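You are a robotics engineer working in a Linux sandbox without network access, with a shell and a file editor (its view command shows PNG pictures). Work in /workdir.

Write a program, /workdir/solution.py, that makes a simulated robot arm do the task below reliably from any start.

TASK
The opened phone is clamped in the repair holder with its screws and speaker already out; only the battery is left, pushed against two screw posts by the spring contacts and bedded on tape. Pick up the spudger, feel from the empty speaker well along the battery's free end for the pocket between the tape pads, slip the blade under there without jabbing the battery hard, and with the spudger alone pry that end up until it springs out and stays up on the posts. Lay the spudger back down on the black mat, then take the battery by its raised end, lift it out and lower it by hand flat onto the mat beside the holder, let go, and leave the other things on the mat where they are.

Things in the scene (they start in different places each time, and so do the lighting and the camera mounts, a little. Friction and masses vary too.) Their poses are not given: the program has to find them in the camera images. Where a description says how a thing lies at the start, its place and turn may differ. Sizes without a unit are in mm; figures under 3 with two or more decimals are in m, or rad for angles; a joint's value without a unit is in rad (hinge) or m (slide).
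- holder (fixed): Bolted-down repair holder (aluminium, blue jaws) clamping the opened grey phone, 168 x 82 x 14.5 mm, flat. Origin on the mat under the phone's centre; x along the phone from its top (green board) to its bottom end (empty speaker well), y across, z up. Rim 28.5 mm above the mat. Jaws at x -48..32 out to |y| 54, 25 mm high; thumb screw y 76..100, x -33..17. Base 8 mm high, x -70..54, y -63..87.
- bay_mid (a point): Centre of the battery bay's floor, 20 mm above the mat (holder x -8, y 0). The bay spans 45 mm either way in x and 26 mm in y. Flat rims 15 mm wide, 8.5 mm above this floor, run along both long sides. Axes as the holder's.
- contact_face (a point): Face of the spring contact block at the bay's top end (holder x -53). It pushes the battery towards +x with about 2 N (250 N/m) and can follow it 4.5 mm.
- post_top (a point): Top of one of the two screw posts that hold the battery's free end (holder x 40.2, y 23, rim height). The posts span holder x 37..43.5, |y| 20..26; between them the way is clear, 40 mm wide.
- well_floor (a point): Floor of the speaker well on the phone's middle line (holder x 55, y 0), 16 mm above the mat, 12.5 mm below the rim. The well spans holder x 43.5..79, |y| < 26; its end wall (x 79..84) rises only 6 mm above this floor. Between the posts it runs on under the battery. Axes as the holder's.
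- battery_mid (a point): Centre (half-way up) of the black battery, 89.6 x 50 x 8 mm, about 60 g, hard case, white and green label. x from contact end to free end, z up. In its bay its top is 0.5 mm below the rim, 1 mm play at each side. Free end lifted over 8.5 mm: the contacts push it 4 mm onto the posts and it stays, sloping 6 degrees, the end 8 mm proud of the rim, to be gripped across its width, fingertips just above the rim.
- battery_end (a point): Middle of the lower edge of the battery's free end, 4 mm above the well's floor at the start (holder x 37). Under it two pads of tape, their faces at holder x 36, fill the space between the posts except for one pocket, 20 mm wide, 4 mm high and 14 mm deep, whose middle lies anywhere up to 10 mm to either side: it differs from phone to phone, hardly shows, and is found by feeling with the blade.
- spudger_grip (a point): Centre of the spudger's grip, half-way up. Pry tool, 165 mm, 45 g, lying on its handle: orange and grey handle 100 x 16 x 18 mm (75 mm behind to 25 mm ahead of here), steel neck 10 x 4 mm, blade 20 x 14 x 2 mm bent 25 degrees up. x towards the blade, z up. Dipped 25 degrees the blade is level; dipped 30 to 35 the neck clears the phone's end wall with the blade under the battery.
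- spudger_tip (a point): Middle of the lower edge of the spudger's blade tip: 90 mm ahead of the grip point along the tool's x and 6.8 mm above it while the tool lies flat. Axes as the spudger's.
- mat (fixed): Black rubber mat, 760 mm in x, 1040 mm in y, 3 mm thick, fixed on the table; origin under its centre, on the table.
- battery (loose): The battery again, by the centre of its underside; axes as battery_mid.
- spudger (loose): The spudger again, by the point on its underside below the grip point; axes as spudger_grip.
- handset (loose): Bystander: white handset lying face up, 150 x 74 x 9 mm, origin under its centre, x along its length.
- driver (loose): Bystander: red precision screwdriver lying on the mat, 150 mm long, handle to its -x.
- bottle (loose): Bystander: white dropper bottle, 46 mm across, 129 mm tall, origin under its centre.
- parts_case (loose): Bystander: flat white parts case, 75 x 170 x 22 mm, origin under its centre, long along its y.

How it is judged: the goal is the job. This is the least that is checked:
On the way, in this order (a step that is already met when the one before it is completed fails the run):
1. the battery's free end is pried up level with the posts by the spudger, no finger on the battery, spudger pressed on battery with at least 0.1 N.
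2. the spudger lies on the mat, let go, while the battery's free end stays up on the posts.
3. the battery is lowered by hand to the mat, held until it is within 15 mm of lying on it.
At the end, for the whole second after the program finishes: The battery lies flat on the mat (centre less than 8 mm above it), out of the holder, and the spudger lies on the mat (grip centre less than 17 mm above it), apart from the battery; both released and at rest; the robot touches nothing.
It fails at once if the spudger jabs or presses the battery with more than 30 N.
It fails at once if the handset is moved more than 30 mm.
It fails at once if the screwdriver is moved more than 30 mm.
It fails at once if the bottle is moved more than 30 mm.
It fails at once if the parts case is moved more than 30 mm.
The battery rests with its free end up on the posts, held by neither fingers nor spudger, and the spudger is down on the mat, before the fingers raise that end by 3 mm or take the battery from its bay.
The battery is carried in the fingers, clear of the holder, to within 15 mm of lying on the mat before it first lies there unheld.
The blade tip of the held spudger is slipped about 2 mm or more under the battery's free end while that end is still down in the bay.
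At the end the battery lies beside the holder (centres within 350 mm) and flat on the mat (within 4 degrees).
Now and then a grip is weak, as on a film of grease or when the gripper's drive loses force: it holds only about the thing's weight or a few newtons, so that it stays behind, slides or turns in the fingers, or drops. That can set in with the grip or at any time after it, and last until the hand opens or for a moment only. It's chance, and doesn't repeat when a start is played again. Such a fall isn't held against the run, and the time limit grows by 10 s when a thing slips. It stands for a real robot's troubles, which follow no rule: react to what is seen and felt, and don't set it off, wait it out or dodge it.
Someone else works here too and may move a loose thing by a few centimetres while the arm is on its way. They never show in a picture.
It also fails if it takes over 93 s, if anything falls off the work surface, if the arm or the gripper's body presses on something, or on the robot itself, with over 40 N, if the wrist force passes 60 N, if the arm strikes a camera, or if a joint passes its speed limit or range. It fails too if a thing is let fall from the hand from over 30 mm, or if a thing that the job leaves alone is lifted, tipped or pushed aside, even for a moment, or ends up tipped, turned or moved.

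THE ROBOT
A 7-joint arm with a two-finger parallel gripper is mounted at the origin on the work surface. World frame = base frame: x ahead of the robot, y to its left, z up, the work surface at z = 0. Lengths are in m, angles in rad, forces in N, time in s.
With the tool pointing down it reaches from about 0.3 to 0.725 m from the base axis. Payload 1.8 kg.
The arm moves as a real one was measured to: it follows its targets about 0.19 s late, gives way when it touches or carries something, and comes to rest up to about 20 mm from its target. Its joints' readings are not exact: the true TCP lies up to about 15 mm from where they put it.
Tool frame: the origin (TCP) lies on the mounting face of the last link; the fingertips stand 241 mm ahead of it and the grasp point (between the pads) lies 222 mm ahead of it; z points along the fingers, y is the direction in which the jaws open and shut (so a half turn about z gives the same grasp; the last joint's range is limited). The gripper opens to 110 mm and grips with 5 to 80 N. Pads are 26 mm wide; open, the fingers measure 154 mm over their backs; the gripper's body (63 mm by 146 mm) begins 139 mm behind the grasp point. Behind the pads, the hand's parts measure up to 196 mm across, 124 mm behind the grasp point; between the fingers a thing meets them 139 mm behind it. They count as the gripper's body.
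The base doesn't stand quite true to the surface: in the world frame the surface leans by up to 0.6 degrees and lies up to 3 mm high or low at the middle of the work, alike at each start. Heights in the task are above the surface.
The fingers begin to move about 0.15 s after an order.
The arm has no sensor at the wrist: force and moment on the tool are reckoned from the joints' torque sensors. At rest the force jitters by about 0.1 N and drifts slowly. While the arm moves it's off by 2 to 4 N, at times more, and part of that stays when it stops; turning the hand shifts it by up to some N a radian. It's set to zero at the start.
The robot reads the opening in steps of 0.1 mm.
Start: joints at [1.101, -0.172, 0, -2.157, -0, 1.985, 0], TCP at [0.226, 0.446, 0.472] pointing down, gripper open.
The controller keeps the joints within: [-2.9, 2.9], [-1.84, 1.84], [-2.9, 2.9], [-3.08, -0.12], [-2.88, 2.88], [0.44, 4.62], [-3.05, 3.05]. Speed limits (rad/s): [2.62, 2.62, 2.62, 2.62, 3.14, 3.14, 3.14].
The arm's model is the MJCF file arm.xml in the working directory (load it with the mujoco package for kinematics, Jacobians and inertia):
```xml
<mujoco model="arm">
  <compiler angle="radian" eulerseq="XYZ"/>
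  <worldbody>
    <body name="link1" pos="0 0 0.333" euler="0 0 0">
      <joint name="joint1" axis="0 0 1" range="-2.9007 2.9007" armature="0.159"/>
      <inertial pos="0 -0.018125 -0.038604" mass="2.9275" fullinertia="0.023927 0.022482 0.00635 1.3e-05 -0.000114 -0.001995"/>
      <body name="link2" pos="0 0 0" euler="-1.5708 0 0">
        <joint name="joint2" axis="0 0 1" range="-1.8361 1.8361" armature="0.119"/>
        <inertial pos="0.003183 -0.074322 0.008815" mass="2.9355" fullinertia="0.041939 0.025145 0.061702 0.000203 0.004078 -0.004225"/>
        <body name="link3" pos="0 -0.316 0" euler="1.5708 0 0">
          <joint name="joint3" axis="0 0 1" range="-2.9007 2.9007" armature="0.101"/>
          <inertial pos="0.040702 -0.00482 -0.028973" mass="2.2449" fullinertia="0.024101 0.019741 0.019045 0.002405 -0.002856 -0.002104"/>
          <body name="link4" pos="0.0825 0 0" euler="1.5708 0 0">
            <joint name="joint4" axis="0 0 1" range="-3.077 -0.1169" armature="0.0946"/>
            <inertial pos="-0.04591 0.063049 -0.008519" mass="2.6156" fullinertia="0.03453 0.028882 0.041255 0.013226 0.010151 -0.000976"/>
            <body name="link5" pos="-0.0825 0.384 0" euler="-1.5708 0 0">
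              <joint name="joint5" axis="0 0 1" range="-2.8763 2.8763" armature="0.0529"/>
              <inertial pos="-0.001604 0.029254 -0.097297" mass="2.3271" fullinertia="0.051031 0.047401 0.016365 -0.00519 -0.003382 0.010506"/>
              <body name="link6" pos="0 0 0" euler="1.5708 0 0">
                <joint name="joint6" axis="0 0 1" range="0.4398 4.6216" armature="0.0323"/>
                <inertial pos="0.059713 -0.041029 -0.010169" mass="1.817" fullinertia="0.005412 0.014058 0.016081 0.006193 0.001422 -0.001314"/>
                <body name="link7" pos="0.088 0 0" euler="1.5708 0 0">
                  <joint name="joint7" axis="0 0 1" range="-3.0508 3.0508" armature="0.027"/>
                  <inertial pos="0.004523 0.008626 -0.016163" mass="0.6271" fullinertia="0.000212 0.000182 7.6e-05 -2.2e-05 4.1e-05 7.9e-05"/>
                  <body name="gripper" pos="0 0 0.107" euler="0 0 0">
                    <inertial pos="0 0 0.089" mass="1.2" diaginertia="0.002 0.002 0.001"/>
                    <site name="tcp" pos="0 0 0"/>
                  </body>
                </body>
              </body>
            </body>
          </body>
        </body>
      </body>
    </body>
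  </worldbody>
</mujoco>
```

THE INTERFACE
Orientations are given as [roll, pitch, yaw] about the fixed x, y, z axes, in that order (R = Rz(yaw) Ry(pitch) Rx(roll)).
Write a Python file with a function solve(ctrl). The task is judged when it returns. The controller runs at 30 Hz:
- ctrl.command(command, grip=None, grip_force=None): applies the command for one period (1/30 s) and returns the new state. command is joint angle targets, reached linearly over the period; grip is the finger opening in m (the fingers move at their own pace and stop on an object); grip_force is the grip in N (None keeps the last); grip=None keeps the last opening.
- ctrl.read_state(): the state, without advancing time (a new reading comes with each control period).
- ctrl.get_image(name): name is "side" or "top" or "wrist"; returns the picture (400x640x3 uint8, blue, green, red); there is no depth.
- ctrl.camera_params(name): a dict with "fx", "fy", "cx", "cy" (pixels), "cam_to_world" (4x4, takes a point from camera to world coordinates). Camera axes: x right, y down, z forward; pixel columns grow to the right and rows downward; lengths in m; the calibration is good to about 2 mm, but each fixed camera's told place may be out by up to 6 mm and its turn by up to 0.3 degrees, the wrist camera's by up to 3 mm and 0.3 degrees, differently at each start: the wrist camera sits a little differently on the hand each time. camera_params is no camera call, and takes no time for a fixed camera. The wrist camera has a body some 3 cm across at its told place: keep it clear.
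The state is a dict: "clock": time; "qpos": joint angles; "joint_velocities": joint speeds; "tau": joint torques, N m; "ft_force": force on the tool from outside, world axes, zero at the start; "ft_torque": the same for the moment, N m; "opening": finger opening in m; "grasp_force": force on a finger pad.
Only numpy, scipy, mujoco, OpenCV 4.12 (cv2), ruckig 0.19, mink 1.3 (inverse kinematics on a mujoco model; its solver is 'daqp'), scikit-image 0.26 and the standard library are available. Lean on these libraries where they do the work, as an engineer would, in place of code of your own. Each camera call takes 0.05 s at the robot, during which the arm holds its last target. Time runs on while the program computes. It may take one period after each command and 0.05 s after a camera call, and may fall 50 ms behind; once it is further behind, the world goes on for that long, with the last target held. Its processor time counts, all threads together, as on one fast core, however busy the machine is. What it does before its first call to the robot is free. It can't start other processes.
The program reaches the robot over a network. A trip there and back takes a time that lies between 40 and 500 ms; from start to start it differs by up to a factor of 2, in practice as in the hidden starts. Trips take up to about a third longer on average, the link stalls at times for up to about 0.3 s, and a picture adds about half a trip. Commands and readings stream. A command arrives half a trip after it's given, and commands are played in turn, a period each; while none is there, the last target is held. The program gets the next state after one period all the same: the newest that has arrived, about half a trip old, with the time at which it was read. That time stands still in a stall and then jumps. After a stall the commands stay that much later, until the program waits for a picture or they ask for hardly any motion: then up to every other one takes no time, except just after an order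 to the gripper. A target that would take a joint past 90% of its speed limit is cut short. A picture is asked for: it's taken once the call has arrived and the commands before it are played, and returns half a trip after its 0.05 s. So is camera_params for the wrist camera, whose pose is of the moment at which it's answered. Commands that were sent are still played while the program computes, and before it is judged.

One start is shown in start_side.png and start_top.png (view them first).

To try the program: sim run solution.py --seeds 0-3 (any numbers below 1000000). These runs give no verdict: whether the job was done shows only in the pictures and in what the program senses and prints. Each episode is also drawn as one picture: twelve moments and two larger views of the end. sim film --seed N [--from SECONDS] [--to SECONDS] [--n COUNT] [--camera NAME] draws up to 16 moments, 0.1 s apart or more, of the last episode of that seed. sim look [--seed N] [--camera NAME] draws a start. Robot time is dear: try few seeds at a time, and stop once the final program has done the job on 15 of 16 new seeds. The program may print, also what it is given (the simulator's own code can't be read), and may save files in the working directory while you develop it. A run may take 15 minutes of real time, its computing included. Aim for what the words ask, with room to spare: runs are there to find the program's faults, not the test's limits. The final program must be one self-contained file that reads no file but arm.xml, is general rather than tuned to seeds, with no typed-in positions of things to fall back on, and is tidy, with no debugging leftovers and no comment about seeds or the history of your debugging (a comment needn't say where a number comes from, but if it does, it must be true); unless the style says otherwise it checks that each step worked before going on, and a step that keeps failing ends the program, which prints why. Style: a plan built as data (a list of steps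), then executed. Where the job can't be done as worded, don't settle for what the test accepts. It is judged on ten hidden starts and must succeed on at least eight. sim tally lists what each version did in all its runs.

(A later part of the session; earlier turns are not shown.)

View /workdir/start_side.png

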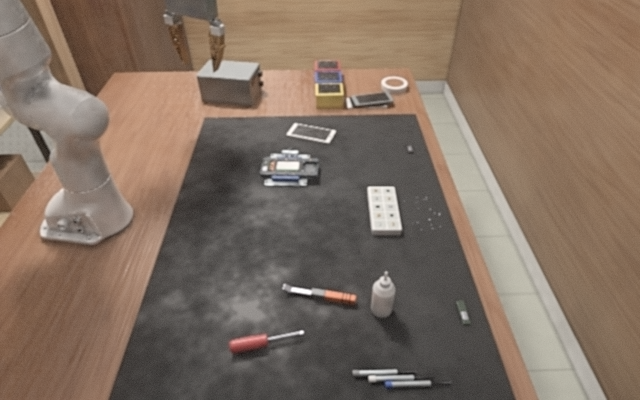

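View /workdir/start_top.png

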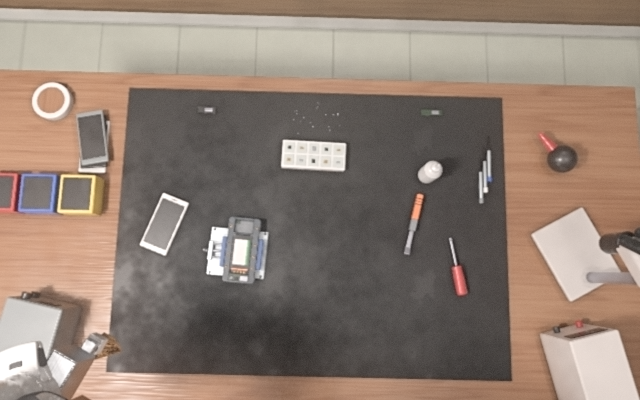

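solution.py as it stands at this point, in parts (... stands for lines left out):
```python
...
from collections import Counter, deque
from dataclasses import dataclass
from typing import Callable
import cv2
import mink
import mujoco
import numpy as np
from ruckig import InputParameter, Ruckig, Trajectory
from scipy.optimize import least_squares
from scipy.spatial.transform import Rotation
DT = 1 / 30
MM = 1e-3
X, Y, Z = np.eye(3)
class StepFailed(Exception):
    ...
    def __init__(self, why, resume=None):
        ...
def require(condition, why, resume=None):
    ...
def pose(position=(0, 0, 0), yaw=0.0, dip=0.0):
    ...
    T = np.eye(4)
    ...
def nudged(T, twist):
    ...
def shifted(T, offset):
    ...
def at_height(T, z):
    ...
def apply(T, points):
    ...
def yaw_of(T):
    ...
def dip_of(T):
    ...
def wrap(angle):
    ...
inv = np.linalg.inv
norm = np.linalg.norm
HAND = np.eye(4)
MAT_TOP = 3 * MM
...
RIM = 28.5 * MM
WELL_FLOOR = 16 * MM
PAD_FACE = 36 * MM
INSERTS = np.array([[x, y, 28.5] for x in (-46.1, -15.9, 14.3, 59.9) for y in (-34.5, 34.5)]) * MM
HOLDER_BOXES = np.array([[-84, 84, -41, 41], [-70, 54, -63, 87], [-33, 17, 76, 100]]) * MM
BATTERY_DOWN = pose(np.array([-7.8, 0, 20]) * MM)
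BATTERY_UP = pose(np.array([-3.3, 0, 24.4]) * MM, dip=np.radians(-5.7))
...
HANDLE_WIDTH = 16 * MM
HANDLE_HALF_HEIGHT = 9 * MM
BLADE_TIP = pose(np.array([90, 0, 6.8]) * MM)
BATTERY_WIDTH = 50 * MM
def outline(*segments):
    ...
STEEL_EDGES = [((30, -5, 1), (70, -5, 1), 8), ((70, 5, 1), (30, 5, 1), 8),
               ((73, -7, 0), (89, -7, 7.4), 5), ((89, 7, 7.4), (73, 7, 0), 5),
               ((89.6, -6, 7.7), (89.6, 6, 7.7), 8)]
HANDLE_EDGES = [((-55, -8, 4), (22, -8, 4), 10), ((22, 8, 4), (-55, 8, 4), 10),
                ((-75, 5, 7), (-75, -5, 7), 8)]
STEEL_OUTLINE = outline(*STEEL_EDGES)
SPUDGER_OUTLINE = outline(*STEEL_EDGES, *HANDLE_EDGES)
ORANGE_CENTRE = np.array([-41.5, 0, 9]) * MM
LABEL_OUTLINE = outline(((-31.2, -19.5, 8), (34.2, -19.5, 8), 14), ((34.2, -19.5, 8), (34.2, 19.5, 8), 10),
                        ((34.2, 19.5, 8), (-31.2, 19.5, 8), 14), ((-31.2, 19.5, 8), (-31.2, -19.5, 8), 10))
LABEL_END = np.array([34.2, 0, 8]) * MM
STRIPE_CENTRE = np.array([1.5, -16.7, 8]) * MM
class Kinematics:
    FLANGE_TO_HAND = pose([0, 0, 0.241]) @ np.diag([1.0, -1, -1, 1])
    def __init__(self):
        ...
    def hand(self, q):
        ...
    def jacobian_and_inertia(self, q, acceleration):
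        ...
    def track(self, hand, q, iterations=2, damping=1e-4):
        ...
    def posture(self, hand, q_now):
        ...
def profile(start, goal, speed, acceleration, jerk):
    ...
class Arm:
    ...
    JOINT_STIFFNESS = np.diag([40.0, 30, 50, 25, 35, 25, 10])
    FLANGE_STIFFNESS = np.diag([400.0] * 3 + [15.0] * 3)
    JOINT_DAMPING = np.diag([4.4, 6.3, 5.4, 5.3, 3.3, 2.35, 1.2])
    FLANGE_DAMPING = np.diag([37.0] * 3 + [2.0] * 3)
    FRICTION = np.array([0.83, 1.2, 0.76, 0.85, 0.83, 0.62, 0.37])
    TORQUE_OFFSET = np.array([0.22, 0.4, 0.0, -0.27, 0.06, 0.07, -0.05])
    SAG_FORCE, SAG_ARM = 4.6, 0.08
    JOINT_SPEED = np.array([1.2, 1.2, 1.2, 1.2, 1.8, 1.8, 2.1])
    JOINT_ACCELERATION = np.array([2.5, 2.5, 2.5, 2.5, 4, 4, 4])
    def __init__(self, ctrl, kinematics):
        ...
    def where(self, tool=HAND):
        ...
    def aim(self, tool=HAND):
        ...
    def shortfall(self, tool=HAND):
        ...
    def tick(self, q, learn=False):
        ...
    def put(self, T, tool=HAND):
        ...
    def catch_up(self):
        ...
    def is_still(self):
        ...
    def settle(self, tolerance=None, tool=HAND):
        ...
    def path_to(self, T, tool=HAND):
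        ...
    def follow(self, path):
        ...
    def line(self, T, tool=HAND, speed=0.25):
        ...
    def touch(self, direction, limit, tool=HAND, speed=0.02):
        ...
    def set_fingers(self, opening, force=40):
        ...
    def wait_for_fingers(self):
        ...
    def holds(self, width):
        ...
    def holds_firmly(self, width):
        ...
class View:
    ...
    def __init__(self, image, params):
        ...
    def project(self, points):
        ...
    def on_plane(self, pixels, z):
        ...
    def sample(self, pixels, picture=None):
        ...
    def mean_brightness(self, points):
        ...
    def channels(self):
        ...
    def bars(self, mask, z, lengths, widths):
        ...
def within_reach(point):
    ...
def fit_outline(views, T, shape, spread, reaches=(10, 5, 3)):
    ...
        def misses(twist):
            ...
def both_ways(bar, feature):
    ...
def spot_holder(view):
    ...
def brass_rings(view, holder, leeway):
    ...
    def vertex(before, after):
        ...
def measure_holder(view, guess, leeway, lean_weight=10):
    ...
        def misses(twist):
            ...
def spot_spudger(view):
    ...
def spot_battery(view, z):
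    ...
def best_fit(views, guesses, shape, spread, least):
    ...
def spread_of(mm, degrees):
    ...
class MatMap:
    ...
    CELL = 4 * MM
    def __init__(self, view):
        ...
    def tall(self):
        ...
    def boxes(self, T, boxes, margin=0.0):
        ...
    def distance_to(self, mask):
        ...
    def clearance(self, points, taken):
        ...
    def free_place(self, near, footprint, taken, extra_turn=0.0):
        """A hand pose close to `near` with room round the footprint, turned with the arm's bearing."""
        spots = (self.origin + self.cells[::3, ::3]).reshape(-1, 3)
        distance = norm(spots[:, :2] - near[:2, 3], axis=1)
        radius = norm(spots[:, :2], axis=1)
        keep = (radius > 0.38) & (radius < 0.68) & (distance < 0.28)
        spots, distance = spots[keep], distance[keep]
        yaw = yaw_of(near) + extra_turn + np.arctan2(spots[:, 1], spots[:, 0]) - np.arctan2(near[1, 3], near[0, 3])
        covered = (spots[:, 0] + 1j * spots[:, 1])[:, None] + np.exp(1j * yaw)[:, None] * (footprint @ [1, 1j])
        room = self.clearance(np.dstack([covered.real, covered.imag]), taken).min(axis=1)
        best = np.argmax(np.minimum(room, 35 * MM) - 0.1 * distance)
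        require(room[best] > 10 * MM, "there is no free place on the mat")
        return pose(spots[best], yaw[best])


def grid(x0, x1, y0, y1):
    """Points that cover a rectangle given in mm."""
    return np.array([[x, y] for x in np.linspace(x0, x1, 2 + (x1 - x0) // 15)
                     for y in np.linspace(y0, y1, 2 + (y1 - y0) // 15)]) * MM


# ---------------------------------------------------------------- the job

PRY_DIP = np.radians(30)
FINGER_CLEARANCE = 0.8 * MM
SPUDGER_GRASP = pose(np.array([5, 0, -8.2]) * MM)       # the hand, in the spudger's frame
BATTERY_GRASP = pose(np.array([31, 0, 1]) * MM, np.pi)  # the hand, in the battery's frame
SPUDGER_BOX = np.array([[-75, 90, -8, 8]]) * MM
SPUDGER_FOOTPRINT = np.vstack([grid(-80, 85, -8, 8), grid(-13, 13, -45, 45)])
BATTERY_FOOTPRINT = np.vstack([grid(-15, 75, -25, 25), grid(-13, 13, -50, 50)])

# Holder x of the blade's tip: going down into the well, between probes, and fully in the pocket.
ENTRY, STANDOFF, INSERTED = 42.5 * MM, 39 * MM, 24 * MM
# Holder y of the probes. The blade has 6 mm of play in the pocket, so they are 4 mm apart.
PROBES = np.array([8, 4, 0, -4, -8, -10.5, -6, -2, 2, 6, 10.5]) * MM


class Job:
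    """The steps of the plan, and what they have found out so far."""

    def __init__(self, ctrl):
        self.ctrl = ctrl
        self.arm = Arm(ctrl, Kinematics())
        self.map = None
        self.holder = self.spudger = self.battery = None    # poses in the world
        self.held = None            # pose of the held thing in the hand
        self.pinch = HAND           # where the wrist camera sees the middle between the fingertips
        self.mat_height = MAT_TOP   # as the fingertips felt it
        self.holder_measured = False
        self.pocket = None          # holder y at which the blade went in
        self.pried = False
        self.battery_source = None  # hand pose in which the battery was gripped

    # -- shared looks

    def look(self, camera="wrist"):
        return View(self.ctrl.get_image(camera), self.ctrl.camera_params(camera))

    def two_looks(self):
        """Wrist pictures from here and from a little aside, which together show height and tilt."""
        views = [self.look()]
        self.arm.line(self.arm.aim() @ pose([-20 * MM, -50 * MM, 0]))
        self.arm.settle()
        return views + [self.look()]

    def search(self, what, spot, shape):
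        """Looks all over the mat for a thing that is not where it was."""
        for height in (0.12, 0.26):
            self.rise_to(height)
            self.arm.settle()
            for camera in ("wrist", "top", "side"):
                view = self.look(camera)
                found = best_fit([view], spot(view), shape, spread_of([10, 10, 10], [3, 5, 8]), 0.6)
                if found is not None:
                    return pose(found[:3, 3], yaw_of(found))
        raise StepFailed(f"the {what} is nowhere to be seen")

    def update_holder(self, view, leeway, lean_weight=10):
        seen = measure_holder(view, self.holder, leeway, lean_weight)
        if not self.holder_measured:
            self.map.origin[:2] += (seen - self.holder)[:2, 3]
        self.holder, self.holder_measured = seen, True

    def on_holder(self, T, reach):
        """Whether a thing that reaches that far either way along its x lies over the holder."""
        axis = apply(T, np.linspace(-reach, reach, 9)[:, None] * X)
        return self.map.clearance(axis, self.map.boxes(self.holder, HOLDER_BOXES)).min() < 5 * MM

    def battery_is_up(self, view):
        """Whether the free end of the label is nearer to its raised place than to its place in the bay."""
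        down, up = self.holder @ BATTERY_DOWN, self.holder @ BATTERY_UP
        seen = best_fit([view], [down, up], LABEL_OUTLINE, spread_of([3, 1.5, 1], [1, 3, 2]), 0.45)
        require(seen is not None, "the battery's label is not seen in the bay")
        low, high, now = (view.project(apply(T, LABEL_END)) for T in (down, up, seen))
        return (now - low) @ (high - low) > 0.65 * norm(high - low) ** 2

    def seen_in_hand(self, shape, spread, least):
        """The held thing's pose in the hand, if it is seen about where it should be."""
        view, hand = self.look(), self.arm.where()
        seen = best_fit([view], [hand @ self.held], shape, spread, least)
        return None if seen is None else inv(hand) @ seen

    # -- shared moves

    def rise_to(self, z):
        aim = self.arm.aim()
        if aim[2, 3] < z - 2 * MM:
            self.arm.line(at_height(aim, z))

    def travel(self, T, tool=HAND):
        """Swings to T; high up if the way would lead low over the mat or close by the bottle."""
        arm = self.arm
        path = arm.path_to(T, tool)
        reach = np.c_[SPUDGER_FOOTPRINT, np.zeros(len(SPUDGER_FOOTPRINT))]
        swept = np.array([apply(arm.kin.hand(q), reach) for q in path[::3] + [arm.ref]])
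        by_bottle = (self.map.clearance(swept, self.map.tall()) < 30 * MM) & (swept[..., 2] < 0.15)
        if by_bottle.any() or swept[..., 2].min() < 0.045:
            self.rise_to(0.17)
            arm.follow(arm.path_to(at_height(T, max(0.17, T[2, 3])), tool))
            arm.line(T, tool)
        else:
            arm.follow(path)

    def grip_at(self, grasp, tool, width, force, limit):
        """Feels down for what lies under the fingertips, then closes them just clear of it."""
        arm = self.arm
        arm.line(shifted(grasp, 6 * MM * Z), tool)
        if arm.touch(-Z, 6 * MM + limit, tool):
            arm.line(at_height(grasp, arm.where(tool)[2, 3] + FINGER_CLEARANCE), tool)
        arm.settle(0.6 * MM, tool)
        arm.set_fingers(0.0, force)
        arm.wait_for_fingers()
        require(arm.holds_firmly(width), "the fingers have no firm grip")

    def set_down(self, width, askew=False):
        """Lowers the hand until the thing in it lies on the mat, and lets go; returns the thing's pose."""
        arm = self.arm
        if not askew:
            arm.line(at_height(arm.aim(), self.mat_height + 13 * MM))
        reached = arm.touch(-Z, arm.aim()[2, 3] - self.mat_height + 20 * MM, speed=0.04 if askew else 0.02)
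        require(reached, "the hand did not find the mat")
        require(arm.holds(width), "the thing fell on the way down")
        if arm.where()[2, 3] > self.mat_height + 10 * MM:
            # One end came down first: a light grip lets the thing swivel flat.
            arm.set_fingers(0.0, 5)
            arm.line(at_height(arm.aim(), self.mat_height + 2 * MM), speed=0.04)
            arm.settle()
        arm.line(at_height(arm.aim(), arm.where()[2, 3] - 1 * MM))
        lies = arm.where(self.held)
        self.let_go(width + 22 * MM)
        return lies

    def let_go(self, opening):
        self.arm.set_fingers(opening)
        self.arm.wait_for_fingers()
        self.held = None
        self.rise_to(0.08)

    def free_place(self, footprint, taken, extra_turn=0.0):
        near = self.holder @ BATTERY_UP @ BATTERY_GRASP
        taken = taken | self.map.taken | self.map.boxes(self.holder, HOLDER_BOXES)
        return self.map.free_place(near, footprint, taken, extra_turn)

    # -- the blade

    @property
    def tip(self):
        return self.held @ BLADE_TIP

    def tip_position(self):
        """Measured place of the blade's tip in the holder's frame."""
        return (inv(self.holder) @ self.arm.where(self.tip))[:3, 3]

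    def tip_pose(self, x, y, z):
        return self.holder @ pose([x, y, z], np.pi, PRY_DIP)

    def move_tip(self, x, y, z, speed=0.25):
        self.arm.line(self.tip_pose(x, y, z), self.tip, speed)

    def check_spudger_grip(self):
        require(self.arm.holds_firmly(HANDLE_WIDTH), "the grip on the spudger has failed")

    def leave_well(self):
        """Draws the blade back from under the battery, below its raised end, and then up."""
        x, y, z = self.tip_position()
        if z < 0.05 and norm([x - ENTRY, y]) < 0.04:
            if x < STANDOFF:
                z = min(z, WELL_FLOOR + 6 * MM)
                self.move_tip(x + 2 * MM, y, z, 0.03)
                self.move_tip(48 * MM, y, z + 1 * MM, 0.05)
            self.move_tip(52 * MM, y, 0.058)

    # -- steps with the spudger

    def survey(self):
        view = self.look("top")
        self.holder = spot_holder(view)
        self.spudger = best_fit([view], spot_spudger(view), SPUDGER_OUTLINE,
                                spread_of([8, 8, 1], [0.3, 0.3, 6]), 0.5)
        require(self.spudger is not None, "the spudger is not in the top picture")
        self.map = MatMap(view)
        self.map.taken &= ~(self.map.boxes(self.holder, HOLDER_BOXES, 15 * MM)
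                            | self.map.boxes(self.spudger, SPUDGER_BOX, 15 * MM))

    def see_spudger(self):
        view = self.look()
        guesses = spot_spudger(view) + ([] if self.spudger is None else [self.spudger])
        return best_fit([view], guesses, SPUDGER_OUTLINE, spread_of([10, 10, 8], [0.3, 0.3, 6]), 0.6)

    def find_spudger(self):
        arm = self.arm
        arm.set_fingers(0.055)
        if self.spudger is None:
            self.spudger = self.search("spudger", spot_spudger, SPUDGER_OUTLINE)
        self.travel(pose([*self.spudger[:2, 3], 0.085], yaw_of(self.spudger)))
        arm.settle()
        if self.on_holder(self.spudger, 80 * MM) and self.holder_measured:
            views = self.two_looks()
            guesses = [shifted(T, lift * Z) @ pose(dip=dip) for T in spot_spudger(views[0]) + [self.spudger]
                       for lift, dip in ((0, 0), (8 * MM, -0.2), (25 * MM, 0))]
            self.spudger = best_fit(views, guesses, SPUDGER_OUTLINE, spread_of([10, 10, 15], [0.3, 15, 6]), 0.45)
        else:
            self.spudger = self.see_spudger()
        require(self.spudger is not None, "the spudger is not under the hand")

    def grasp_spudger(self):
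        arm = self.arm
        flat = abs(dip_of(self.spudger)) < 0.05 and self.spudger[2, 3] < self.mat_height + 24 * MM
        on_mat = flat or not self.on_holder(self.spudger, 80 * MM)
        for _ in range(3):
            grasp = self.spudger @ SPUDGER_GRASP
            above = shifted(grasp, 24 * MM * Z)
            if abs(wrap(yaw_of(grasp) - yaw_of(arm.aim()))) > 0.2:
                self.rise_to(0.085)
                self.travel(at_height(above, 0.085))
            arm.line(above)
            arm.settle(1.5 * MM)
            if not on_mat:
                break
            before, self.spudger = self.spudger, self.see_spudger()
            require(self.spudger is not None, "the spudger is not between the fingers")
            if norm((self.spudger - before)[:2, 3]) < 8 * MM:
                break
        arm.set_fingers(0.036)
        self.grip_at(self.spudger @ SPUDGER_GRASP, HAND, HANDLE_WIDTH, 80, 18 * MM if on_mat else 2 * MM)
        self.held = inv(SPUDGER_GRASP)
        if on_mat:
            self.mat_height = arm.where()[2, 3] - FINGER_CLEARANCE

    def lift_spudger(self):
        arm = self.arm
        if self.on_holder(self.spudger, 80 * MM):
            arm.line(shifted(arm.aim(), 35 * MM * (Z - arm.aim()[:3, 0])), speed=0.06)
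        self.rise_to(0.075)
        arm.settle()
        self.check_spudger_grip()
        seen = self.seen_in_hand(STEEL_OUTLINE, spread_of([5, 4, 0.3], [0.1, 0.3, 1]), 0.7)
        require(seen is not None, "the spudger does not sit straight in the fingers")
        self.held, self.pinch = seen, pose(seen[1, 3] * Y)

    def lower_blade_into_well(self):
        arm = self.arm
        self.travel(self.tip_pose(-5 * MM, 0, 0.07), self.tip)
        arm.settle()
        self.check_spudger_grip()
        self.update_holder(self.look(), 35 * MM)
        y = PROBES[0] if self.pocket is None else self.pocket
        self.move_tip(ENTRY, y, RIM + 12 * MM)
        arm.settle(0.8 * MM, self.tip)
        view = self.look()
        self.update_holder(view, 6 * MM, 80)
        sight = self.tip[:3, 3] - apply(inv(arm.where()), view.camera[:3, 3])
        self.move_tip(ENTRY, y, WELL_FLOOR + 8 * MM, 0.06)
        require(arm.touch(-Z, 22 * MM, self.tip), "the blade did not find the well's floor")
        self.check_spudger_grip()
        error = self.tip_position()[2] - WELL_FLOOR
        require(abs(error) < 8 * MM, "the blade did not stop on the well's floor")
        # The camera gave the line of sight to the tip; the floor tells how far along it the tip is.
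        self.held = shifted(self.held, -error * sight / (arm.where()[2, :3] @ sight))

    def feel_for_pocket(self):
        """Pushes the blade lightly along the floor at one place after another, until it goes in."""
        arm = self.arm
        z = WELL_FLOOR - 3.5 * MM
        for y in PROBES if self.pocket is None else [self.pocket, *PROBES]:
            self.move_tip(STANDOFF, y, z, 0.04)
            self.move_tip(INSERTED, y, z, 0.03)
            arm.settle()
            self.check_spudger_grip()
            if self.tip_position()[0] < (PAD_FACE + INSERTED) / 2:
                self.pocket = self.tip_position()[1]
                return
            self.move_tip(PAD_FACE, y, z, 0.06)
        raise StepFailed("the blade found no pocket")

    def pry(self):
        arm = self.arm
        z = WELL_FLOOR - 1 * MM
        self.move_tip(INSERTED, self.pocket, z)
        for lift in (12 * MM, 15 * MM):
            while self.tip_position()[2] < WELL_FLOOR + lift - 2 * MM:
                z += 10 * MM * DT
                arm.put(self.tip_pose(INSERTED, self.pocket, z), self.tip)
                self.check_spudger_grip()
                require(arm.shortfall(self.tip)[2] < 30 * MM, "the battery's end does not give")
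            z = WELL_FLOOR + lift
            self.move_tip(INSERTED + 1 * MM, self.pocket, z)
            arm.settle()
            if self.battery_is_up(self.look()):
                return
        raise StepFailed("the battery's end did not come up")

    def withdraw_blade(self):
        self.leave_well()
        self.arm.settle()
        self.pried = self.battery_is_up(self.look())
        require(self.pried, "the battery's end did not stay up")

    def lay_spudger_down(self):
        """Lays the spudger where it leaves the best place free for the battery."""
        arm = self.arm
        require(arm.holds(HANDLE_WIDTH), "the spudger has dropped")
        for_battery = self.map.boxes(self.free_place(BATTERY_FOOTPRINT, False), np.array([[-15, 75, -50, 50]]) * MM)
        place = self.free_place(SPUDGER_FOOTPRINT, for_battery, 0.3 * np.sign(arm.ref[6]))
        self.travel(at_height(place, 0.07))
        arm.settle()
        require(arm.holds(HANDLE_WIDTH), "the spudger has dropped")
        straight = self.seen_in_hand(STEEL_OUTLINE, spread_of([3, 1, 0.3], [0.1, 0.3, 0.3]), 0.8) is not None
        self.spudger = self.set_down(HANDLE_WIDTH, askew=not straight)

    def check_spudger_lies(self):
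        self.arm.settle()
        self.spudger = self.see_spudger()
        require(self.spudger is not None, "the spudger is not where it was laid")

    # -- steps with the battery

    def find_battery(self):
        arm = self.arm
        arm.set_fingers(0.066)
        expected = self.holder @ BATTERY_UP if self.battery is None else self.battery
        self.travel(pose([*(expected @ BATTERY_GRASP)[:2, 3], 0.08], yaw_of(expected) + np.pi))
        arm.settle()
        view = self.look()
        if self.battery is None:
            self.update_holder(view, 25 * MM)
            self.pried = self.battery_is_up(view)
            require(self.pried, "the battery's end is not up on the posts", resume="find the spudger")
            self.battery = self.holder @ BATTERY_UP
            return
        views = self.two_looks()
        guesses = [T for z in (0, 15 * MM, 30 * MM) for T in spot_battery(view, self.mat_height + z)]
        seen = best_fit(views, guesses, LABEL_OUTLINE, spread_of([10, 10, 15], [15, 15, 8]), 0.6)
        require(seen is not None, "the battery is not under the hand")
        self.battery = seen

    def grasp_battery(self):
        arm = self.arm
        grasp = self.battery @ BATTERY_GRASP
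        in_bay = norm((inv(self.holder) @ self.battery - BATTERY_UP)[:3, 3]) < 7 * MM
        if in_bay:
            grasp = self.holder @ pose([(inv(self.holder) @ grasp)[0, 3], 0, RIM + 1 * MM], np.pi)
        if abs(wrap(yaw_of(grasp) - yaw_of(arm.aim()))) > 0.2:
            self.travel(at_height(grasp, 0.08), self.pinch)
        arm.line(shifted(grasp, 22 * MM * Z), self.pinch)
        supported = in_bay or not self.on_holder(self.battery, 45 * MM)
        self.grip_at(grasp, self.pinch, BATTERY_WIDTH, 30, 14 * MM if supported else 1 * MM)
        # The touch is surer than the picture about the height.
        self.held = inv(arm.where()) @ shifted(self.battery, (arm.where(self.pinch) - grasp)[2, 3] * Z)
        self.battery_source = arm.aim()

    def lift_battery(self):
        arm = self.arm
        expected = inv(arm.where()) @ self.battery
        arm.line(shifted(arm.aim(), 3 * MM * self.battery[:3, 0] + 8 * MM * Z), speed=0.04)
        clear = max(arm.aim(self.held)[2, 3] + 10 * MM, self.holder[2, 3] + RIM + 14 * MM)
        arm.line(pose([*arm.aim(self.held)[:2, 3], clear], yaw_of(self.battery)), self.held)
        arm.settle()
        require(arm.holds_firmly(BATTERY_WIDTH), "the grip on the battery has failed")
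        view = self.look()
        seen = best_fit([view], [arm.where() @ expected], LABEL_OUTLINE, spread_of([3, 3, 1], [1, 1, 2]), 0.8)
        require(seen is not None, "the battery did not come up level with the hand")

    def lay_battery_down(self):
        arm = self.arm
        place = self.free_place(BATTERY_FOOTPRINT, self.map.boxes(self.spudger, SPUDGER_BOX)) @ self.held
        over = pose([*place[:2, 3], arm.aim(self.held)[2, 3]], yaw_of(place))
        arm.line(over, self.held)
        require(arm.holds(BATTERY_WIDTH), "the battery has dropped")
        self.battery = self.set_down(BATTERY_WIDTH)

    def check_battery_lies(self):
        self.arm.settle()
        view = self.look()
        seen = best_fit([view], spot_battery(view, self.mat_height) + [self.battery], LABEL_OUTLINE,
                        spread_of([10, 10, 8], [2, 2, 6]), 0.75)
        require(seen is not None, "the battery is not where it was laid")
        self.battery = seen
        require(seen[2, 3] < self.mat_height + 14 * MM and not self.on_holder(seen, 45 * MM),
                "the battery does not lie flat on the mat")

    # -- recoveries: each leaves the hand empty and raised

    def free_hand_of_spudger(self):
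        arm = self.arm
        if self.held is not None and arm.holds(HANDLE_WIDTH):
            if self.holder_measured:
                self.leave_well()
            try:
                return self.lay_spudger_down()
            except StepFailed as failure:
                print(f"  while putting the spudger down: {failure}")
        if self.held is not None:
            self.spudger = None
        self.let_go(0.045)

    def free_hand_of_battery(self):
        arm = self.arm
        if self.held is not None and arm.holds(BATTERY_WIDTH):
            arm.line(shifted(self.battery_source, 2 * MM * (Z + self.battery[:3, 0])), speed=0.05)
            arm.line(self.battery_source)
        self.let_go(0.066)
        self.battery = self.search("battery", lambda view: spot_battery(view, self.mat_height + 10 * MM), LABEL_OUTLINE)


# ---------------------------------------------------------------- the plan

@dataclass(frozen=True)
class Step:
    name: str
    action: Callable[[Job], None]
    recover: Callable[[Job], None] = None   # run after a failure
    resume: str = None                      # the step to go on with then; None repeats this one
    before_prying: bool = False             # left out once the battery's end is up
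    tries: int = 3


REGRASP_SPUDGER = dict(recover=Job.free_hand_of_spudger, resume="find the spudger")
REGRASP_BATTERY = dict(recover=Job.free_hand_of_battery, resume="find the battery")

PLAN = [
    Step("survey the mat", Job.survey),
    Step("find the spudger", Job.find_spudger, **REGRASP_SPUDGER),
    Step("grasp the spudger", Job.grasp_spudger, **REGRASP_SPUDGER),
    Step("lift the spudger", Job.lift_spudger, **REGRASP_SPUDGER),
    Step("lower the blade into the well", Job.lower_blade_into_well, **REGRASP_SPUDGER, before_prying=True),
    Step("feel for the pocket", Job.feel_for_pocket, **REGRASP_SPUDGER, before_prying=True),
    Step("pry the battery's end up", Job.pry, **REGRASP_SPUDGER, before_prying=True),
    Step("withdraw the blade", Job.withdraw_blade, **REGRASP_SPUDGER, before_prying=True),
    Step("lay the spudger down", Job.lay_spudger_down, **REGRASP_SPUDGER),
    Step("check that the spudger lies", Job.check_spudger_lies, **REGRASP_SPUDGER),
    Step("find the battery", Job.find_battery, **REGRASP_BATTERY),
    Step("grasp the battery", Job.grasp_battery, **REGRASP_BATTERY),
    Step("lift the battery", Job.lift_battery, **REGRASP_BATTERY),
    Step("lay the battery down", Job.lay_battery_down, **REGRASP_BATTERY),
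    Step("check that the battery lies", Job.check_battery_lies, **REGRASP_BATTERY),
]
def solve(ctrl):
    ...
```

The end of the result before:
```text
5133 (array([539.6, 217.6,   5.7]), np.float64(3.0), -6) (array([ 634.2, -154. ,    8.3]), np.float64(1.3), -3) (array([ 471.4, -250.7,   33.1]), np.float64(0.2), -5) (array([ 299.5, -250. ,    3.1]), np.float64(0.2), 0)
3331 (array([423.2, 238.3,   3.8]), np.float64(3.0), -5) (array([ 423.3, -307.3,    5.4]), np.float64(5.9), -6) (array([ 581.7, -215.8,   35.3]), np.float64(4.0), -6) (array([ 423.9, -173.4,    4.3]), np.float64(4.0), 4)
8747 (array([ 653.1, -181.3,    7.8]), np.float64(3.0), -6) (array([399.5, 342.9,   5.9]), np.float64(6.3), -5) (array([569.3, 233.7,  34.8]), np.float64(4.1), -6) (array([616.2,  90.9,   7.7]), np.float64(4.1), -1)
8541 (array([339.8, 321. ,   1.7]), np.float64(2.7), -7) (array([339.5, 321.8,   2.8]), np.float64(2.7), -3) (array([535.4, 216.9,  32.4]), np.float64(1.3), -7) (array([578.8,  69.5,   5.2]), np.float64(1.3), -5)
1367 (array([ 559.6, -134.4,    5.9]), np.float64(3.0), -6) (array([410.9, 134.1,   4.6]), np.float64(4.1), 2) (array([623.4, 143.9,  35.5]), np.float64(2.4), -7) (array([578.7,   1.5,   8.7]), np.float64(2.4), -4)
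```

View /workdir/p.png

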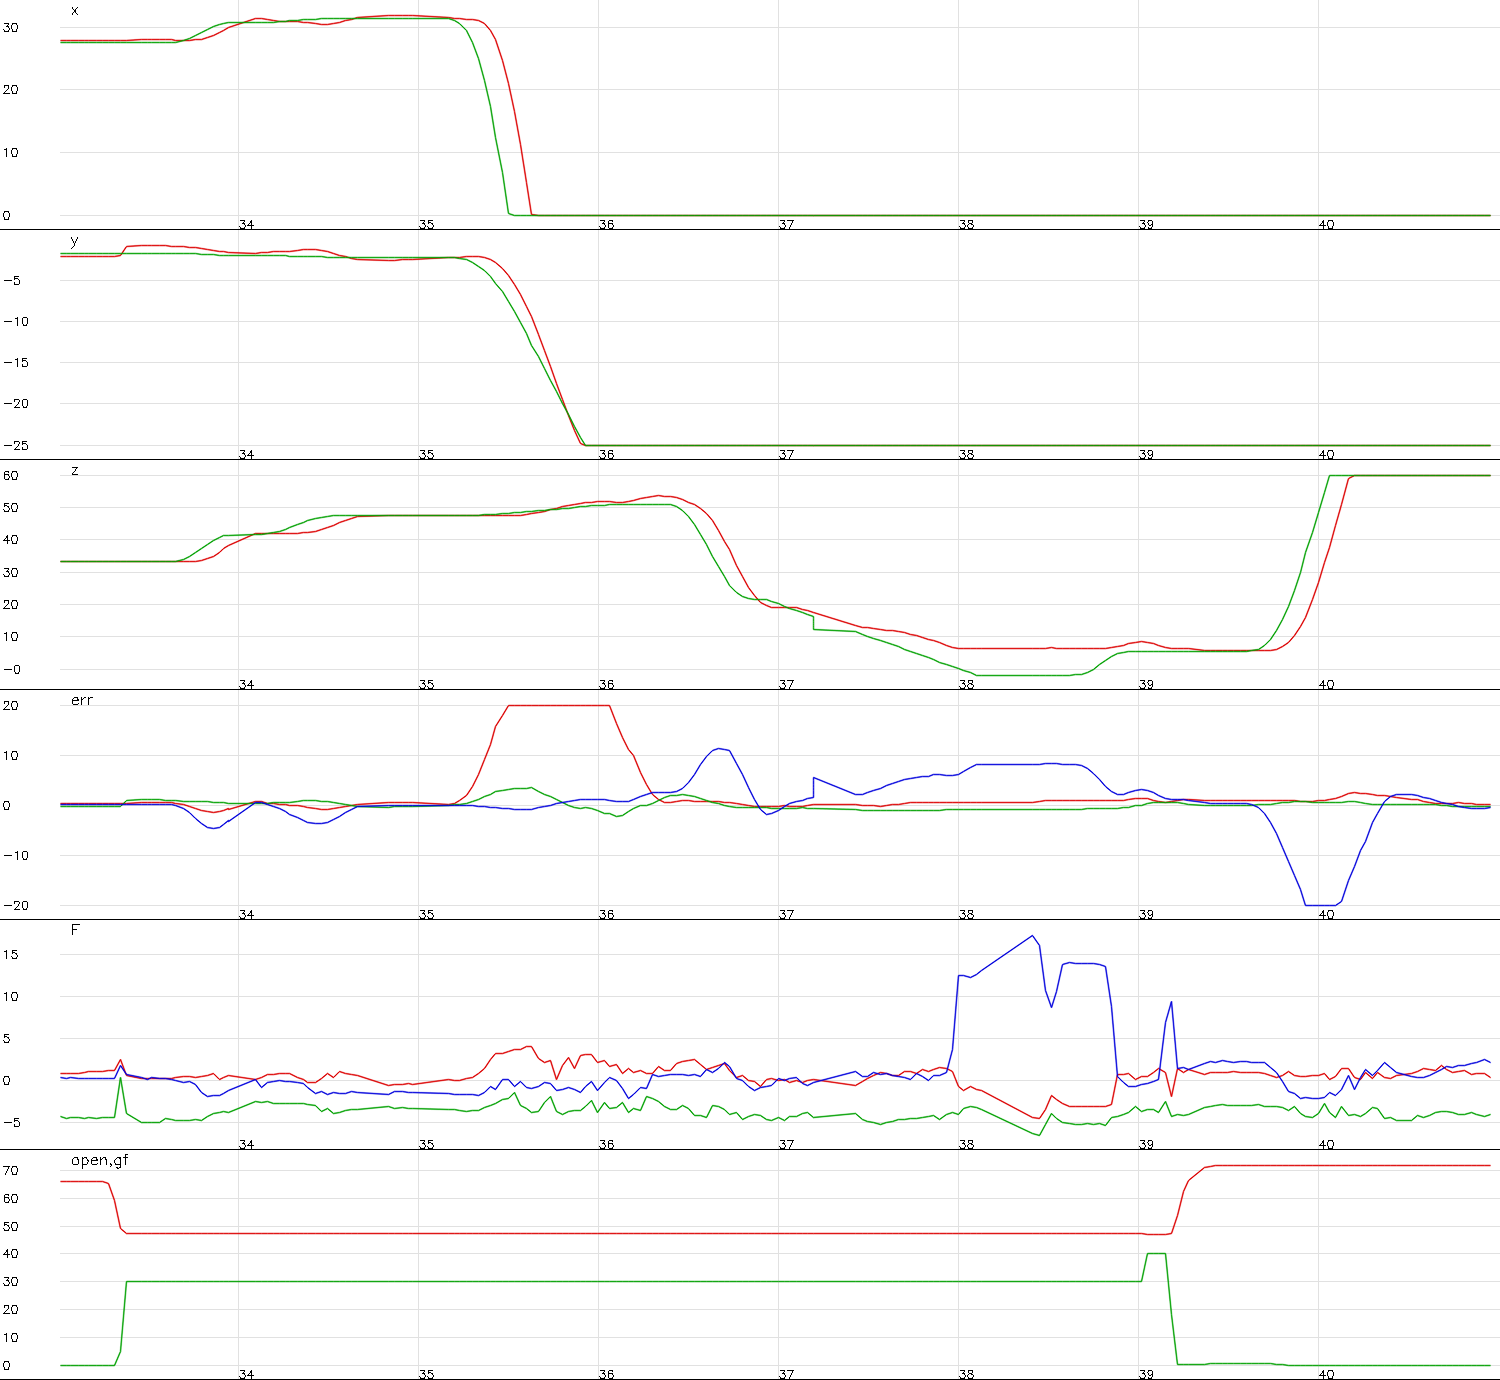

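```bash
cd /workdir; python - <<'E'
exec(open('ed.py').read())
rep('''        self.check_spudger_grip()
        error = self.tip_position()[2] - WELL_FLOOR
        require(abs(error) < 8 * MM,''','''        error = self.unloaded_tip_height(y) - WELL_FLOOR
        self.check_spudger_grip()
        require(abs(error) < 9 * MM,''')
rep('''    def check_spudger_grip(self):''','''    def unloaded_tip_height(self, y):
        """Height of what the tip presses on. The spudger flexes in the pads, so the press is eased
        and the two readings are extrapolated to no load."""
        arm = self.arm
        pressed, load = self.tip_position()[2], -arm.shortfall(self.tip)[2]
        self.move_tip(ENTRY, y, pressed - 1 * MM, 0.03)
        arm.settle()
        eased, load_left = self.tip_position()[2], -arm.shortfall(self.tip)[2]
        return eased + load_left * np.clip((eased - pressed) / max(load - load_left, 1 * MM), 0, 1.5)

    def check_spudger_grip(self):''')
between("            self.check_spudger_grip()\n            if self.tip_position()[0] < (PAD","            self.move_tip(PAD_FACE, y",'''            if self.tip_position()[0] < PAD_FACE - 4.5 * MM:
                # Flexing can pass for going in; only a free blade follows a further push.
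                self.move_tip(INSERTED - 4 * MM, y, z, 0.03)
                arm.settle()
            self.check_spudger_grip()
            if self.tip_position()[0] < PAD_FACE - 9 * MM:
                self.pocket = self.tip_position()[1]
                return
''')
between("    def pry(self):","    def withdraw_blade",'''    def pry(self):
        """Raises the blade, a little more each time, until the battery's end is seen to be up."""
        arm = self.arm
        z = WELL_FLOOR - 1 * MM
        self.move_tip(INSERTED, self.pocket, z)
        for lift in np.array([12.5, 16, 19.5, 23]) * MM:
            while self.tip_position()[2] < WELL_FLOOR + lift - 2.5 * MM:
                z += 12 * MM * DT
                arm.put(self.tip_pose(INSERTED, self.pocket, z), self.tip)
                self.check_spudger_grip()
                require(arm.shortfall(self.tip)[2] < 25 * MM, "the battery's end does not give")
            z = WELL_FLOOR + lift
            self.move_tip(INSERTED + 1 * MM, self.pocket, z)
            arm.settle()
            if self.battery_is_up(self.look()):
                return
        raise StepFailed("the battery's end did not come up")

''')
rep("np.array([5, 0, -8.2])","np.array([8, 0, -8.2])")
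rep("radius > 0.38","radius > 0.40")
save()
E
sim run dev.py --seeds 8-11 | grep -v -e 'survey' -e 'check that' -e 'find the'
```

```text
seed 8: ran (44.39 s, 0.36 s of it while the program computed)
  peaks (forces smoothed over 0.04 s; joint_speed as a share of its limit): {'wrist_N': 9.35, 'joint_speed': 0.51}; upsets: ['spudger was moved 16 mm at 1.4 s']
  printed:
      7.2 grasp the spudger open 13.1 gf 80 tip [ -56.3 -152.3   17.5] held [-8.   0.   8.2]
      8.6 lift the spudger open 13.1 gf 80 tip [ -56.3 -151.2   86. ] held [-6.8 -0.5  8.2]
     15.3 lower the blade into the well open 13.1 gf 80 tip [42.8  7.9 15.7] held [-6.6 -0.9  4.9]
          probe [32.8  8.3 17.8]
          probe [25.8  4.4 15.6]
          probe [22.5  4.7 15.5]
     18.9 feel for the pocket open 13.1 gf 80 tip [22.5  4.7 15.5] held [-6.6 -0.9  4.9]
     20.9 pry the battery's end up open 13.1 gf 80 tip [24.2  4.7 27.9] held [-6.6 -0.9  4.9]
     23.4 withdraw the blade open 13.1 gf 80 tip [52.   4.6 57.9] held [-6.6 -0.9  4.9]
     29.6 lay the spudger down open 38.0 gf 0 
     36.1 grasp the battery open 47.1 gf 30 tip [85.7 -0.  42.6] held [31.1  1.  -5.1]
     37.5 lift the battery open 47.1 gf 30 tip [91.3 -1.2 48.4] held [31.1  1.  -5.1]
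     42.3 lay the battery down open 72.1 gf 0 
    Done: the battery and the spudger lie on the mat.
    d/r_8541.pkl
seed 9: ran (44.69 s, 0.13 s of it while the program computed)
  peaks (forces smoothed over 0.04 s; joint_speed as a share of its limit): {'wrist_N': 6.33, 'joint_speed': 0.64}; upsets: ['spudger was moved 22 mm at 1.3 s']
  printed:
      6.9 grasp the spudger open 13.2 gf 80 tip [-80.4 364.6  17. ] held [-8.   0.   8.2]
      8.2 lift the spudger open 13.2 gf 80 tip [-83.7 366.9  86.2] held [-9.3 -2.5  8.2]
     14.7 lower the blade into the well open 13.2 gf 80 tip [43.1  8.  15.8] held [-9.2 -2.7  7. ]
          probe [35.4  7.5 17.6]
          probe [35.2  3.7 17.5]
          probe [25.4 -1.  15.5]
          probe [21.9 -0.9 15.5]
     19.9 feel for the pocket open 13.2 gf 80 tip [21.9 -0.9 15.5] held [-9.2 -2.7  7. ]
     22.1 pry the battery's end up open 13.2 gf 80 tip [24.3 -0.7 28.2] held [-9.2 -2.7  7. ]
     24.5 withdraw the blade open 13.2 gf 80 tip [51.8 -0.5 58.3] held [-9.2 -2.7  7. ]
     30.2 lay the spudger down open 38.0 gf 0 
     36.8 grasp the battery open 47.2 gf 30 tip [85.6 -0.1 42.1] held [31.  -1.5 -5.1]
     38.0 lift the battery open 47.2 gf 30 tip [89.3 -1.1 48.6] held [31.  -1.5 -5.1]
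     42.8 lay the battery down open 72.1 gf 0 
    Done: the battery and the spudger lie on the mat.
    d/r_6832.pkl
seed 10: ran (49.68 s, 0.33 s of it while the program computed)
  peaks (forces smoothed over 0.04 s; joint_speed as a share of its limit): {'wrist_N': 9.89, 'joint_speed': 0.52}
  printed:
      7.9 grasp the spudger open 13.2 gf 80 tip [  57.7 -150.1   17.5] held [-8.   0.   8.2]
      9.2 lift the spudger open 13.2 gf 80 tip [  55.4 -149.1   86. ] held [-7.4  1.3  8.2]
     15.4 lower the blade into the well open 13.2 gf 80 tip [44.6  8.5 15.8] held [-7.1  0.9  4.1]
          probe [33.4  8.3 17.9]
          probe [33.3  4.3 17.9]
          probe [33.1  0.3 17.8]
          probe [26.9 -3.9 15.8]
          probe [22.8 -3.8 15.8]
     22.4 feel for the pocket open 13.2 gf 80 tip [22.8 -3.8 15.8] held [-7.1  0.9  4.1]
     24.4 pry the battery's end up open 13.2 gf 80 tip [24.4 -3.8 27.8] held [-7.1  0.9  4.1]
     26.6 withdraw the blade open 13.2 gf 80 tip [51.  -4.3 58.4] held [-7.1  0.9  4.1]
     34.5 lay the spudger down open 38.0 gf 0 
     41.0 grasp the battery open 47.1 gf 30 tip [85.8 -0.1 44.7] held [30.9  1.9 -5.1]
     42.8 lift the battery open 47.1 gf 30 tip [90.8 -1.  50.9] held [30.9  1.9 -5.1]
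     47.6 lay the battery down open 72.1 gf 0 
    Done: the battery and the spudger lie on the mat.
    d/r_0260.pkl
seed 11: ran (60.84 s, 0.31 s of it while the program computed)
  peaks (forces smoothed over 0.04 s; joint_speed as a share of its limit): {'wrist_N': 7.15, 'joint_speed': 0.63}
  printed:
      7.6 grasp the spudger open 13.2 gf 80 tip [  51.3 -342.2   16.8] held [-8.   0.   8.2]
      9.0 lift the spudger open 13.2 gf 80 tip [  47.6 -342.2   86.1] held [-9.2 -2.1  8.2]
     16.2 lower the blade into the well open 13.2 gf 80 tip [43.6  8.1 15.8] held [-9.1 -2.3  6.5]
          probe [33.5  7.9 18.1]
          probe [33.2  4.1 18.1]
          probe [26.3  0.2 15.8]
          probe [22.9  0.3 15.9]
     21.5 feel for the pocket open 13.2 gf 80 tip [22.9  0.3 15.9] held [-9.1 -2.3  6.5]
     23.6 pry the battery's end up open 13.2 gf 80 tip [24.6  0.2 27.7] held [-9.1 -2.3  6.5]
     26.2 withdraw the blade open 13.2 gf 80 tip [52.1  0.2 57.6] held [-9.1 -2.3  6.5]
     33.7 lay the spudger down open 38.0 gf 0 
     40.2 grasp the battery open 47.0 gf 30 tip [85.7 -0.  44.1] held [30.9 -1.8 -5.1]
     41.6 lift the battery open 45.7 gf 12 tip [90.7 -0.5 49.1] held [30.9 -1.8 -5.1]
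    41.6 s, lift the battery: the grip on the battery has failed
     52.1 grasp the battery open 44.7 gf 30 tip [87.2 -1.9 47.5] held [30.7 -1.1 -2.6]
     53.5 lift the battery open 44.0 gf 30 tip [92.6 -1.7 50.7] held [30.7 -1.1 -2.6]
     58.6 lay the battery down open 71.9 gf 0 
    Done: the battery and the spudger lie on the mat.
    d/r_6981.pkl
seed 8 drawn, picture: /workdir/pics/film_21_8.png
seed 9 drawn, picture: /workdir/pics/film_21_9.png
seed 10 drawn, picture: /workdir/pics/film_21_10.png
seed 11 drawn, picture: /workdir/pics/film_21_11.png
4 run
```

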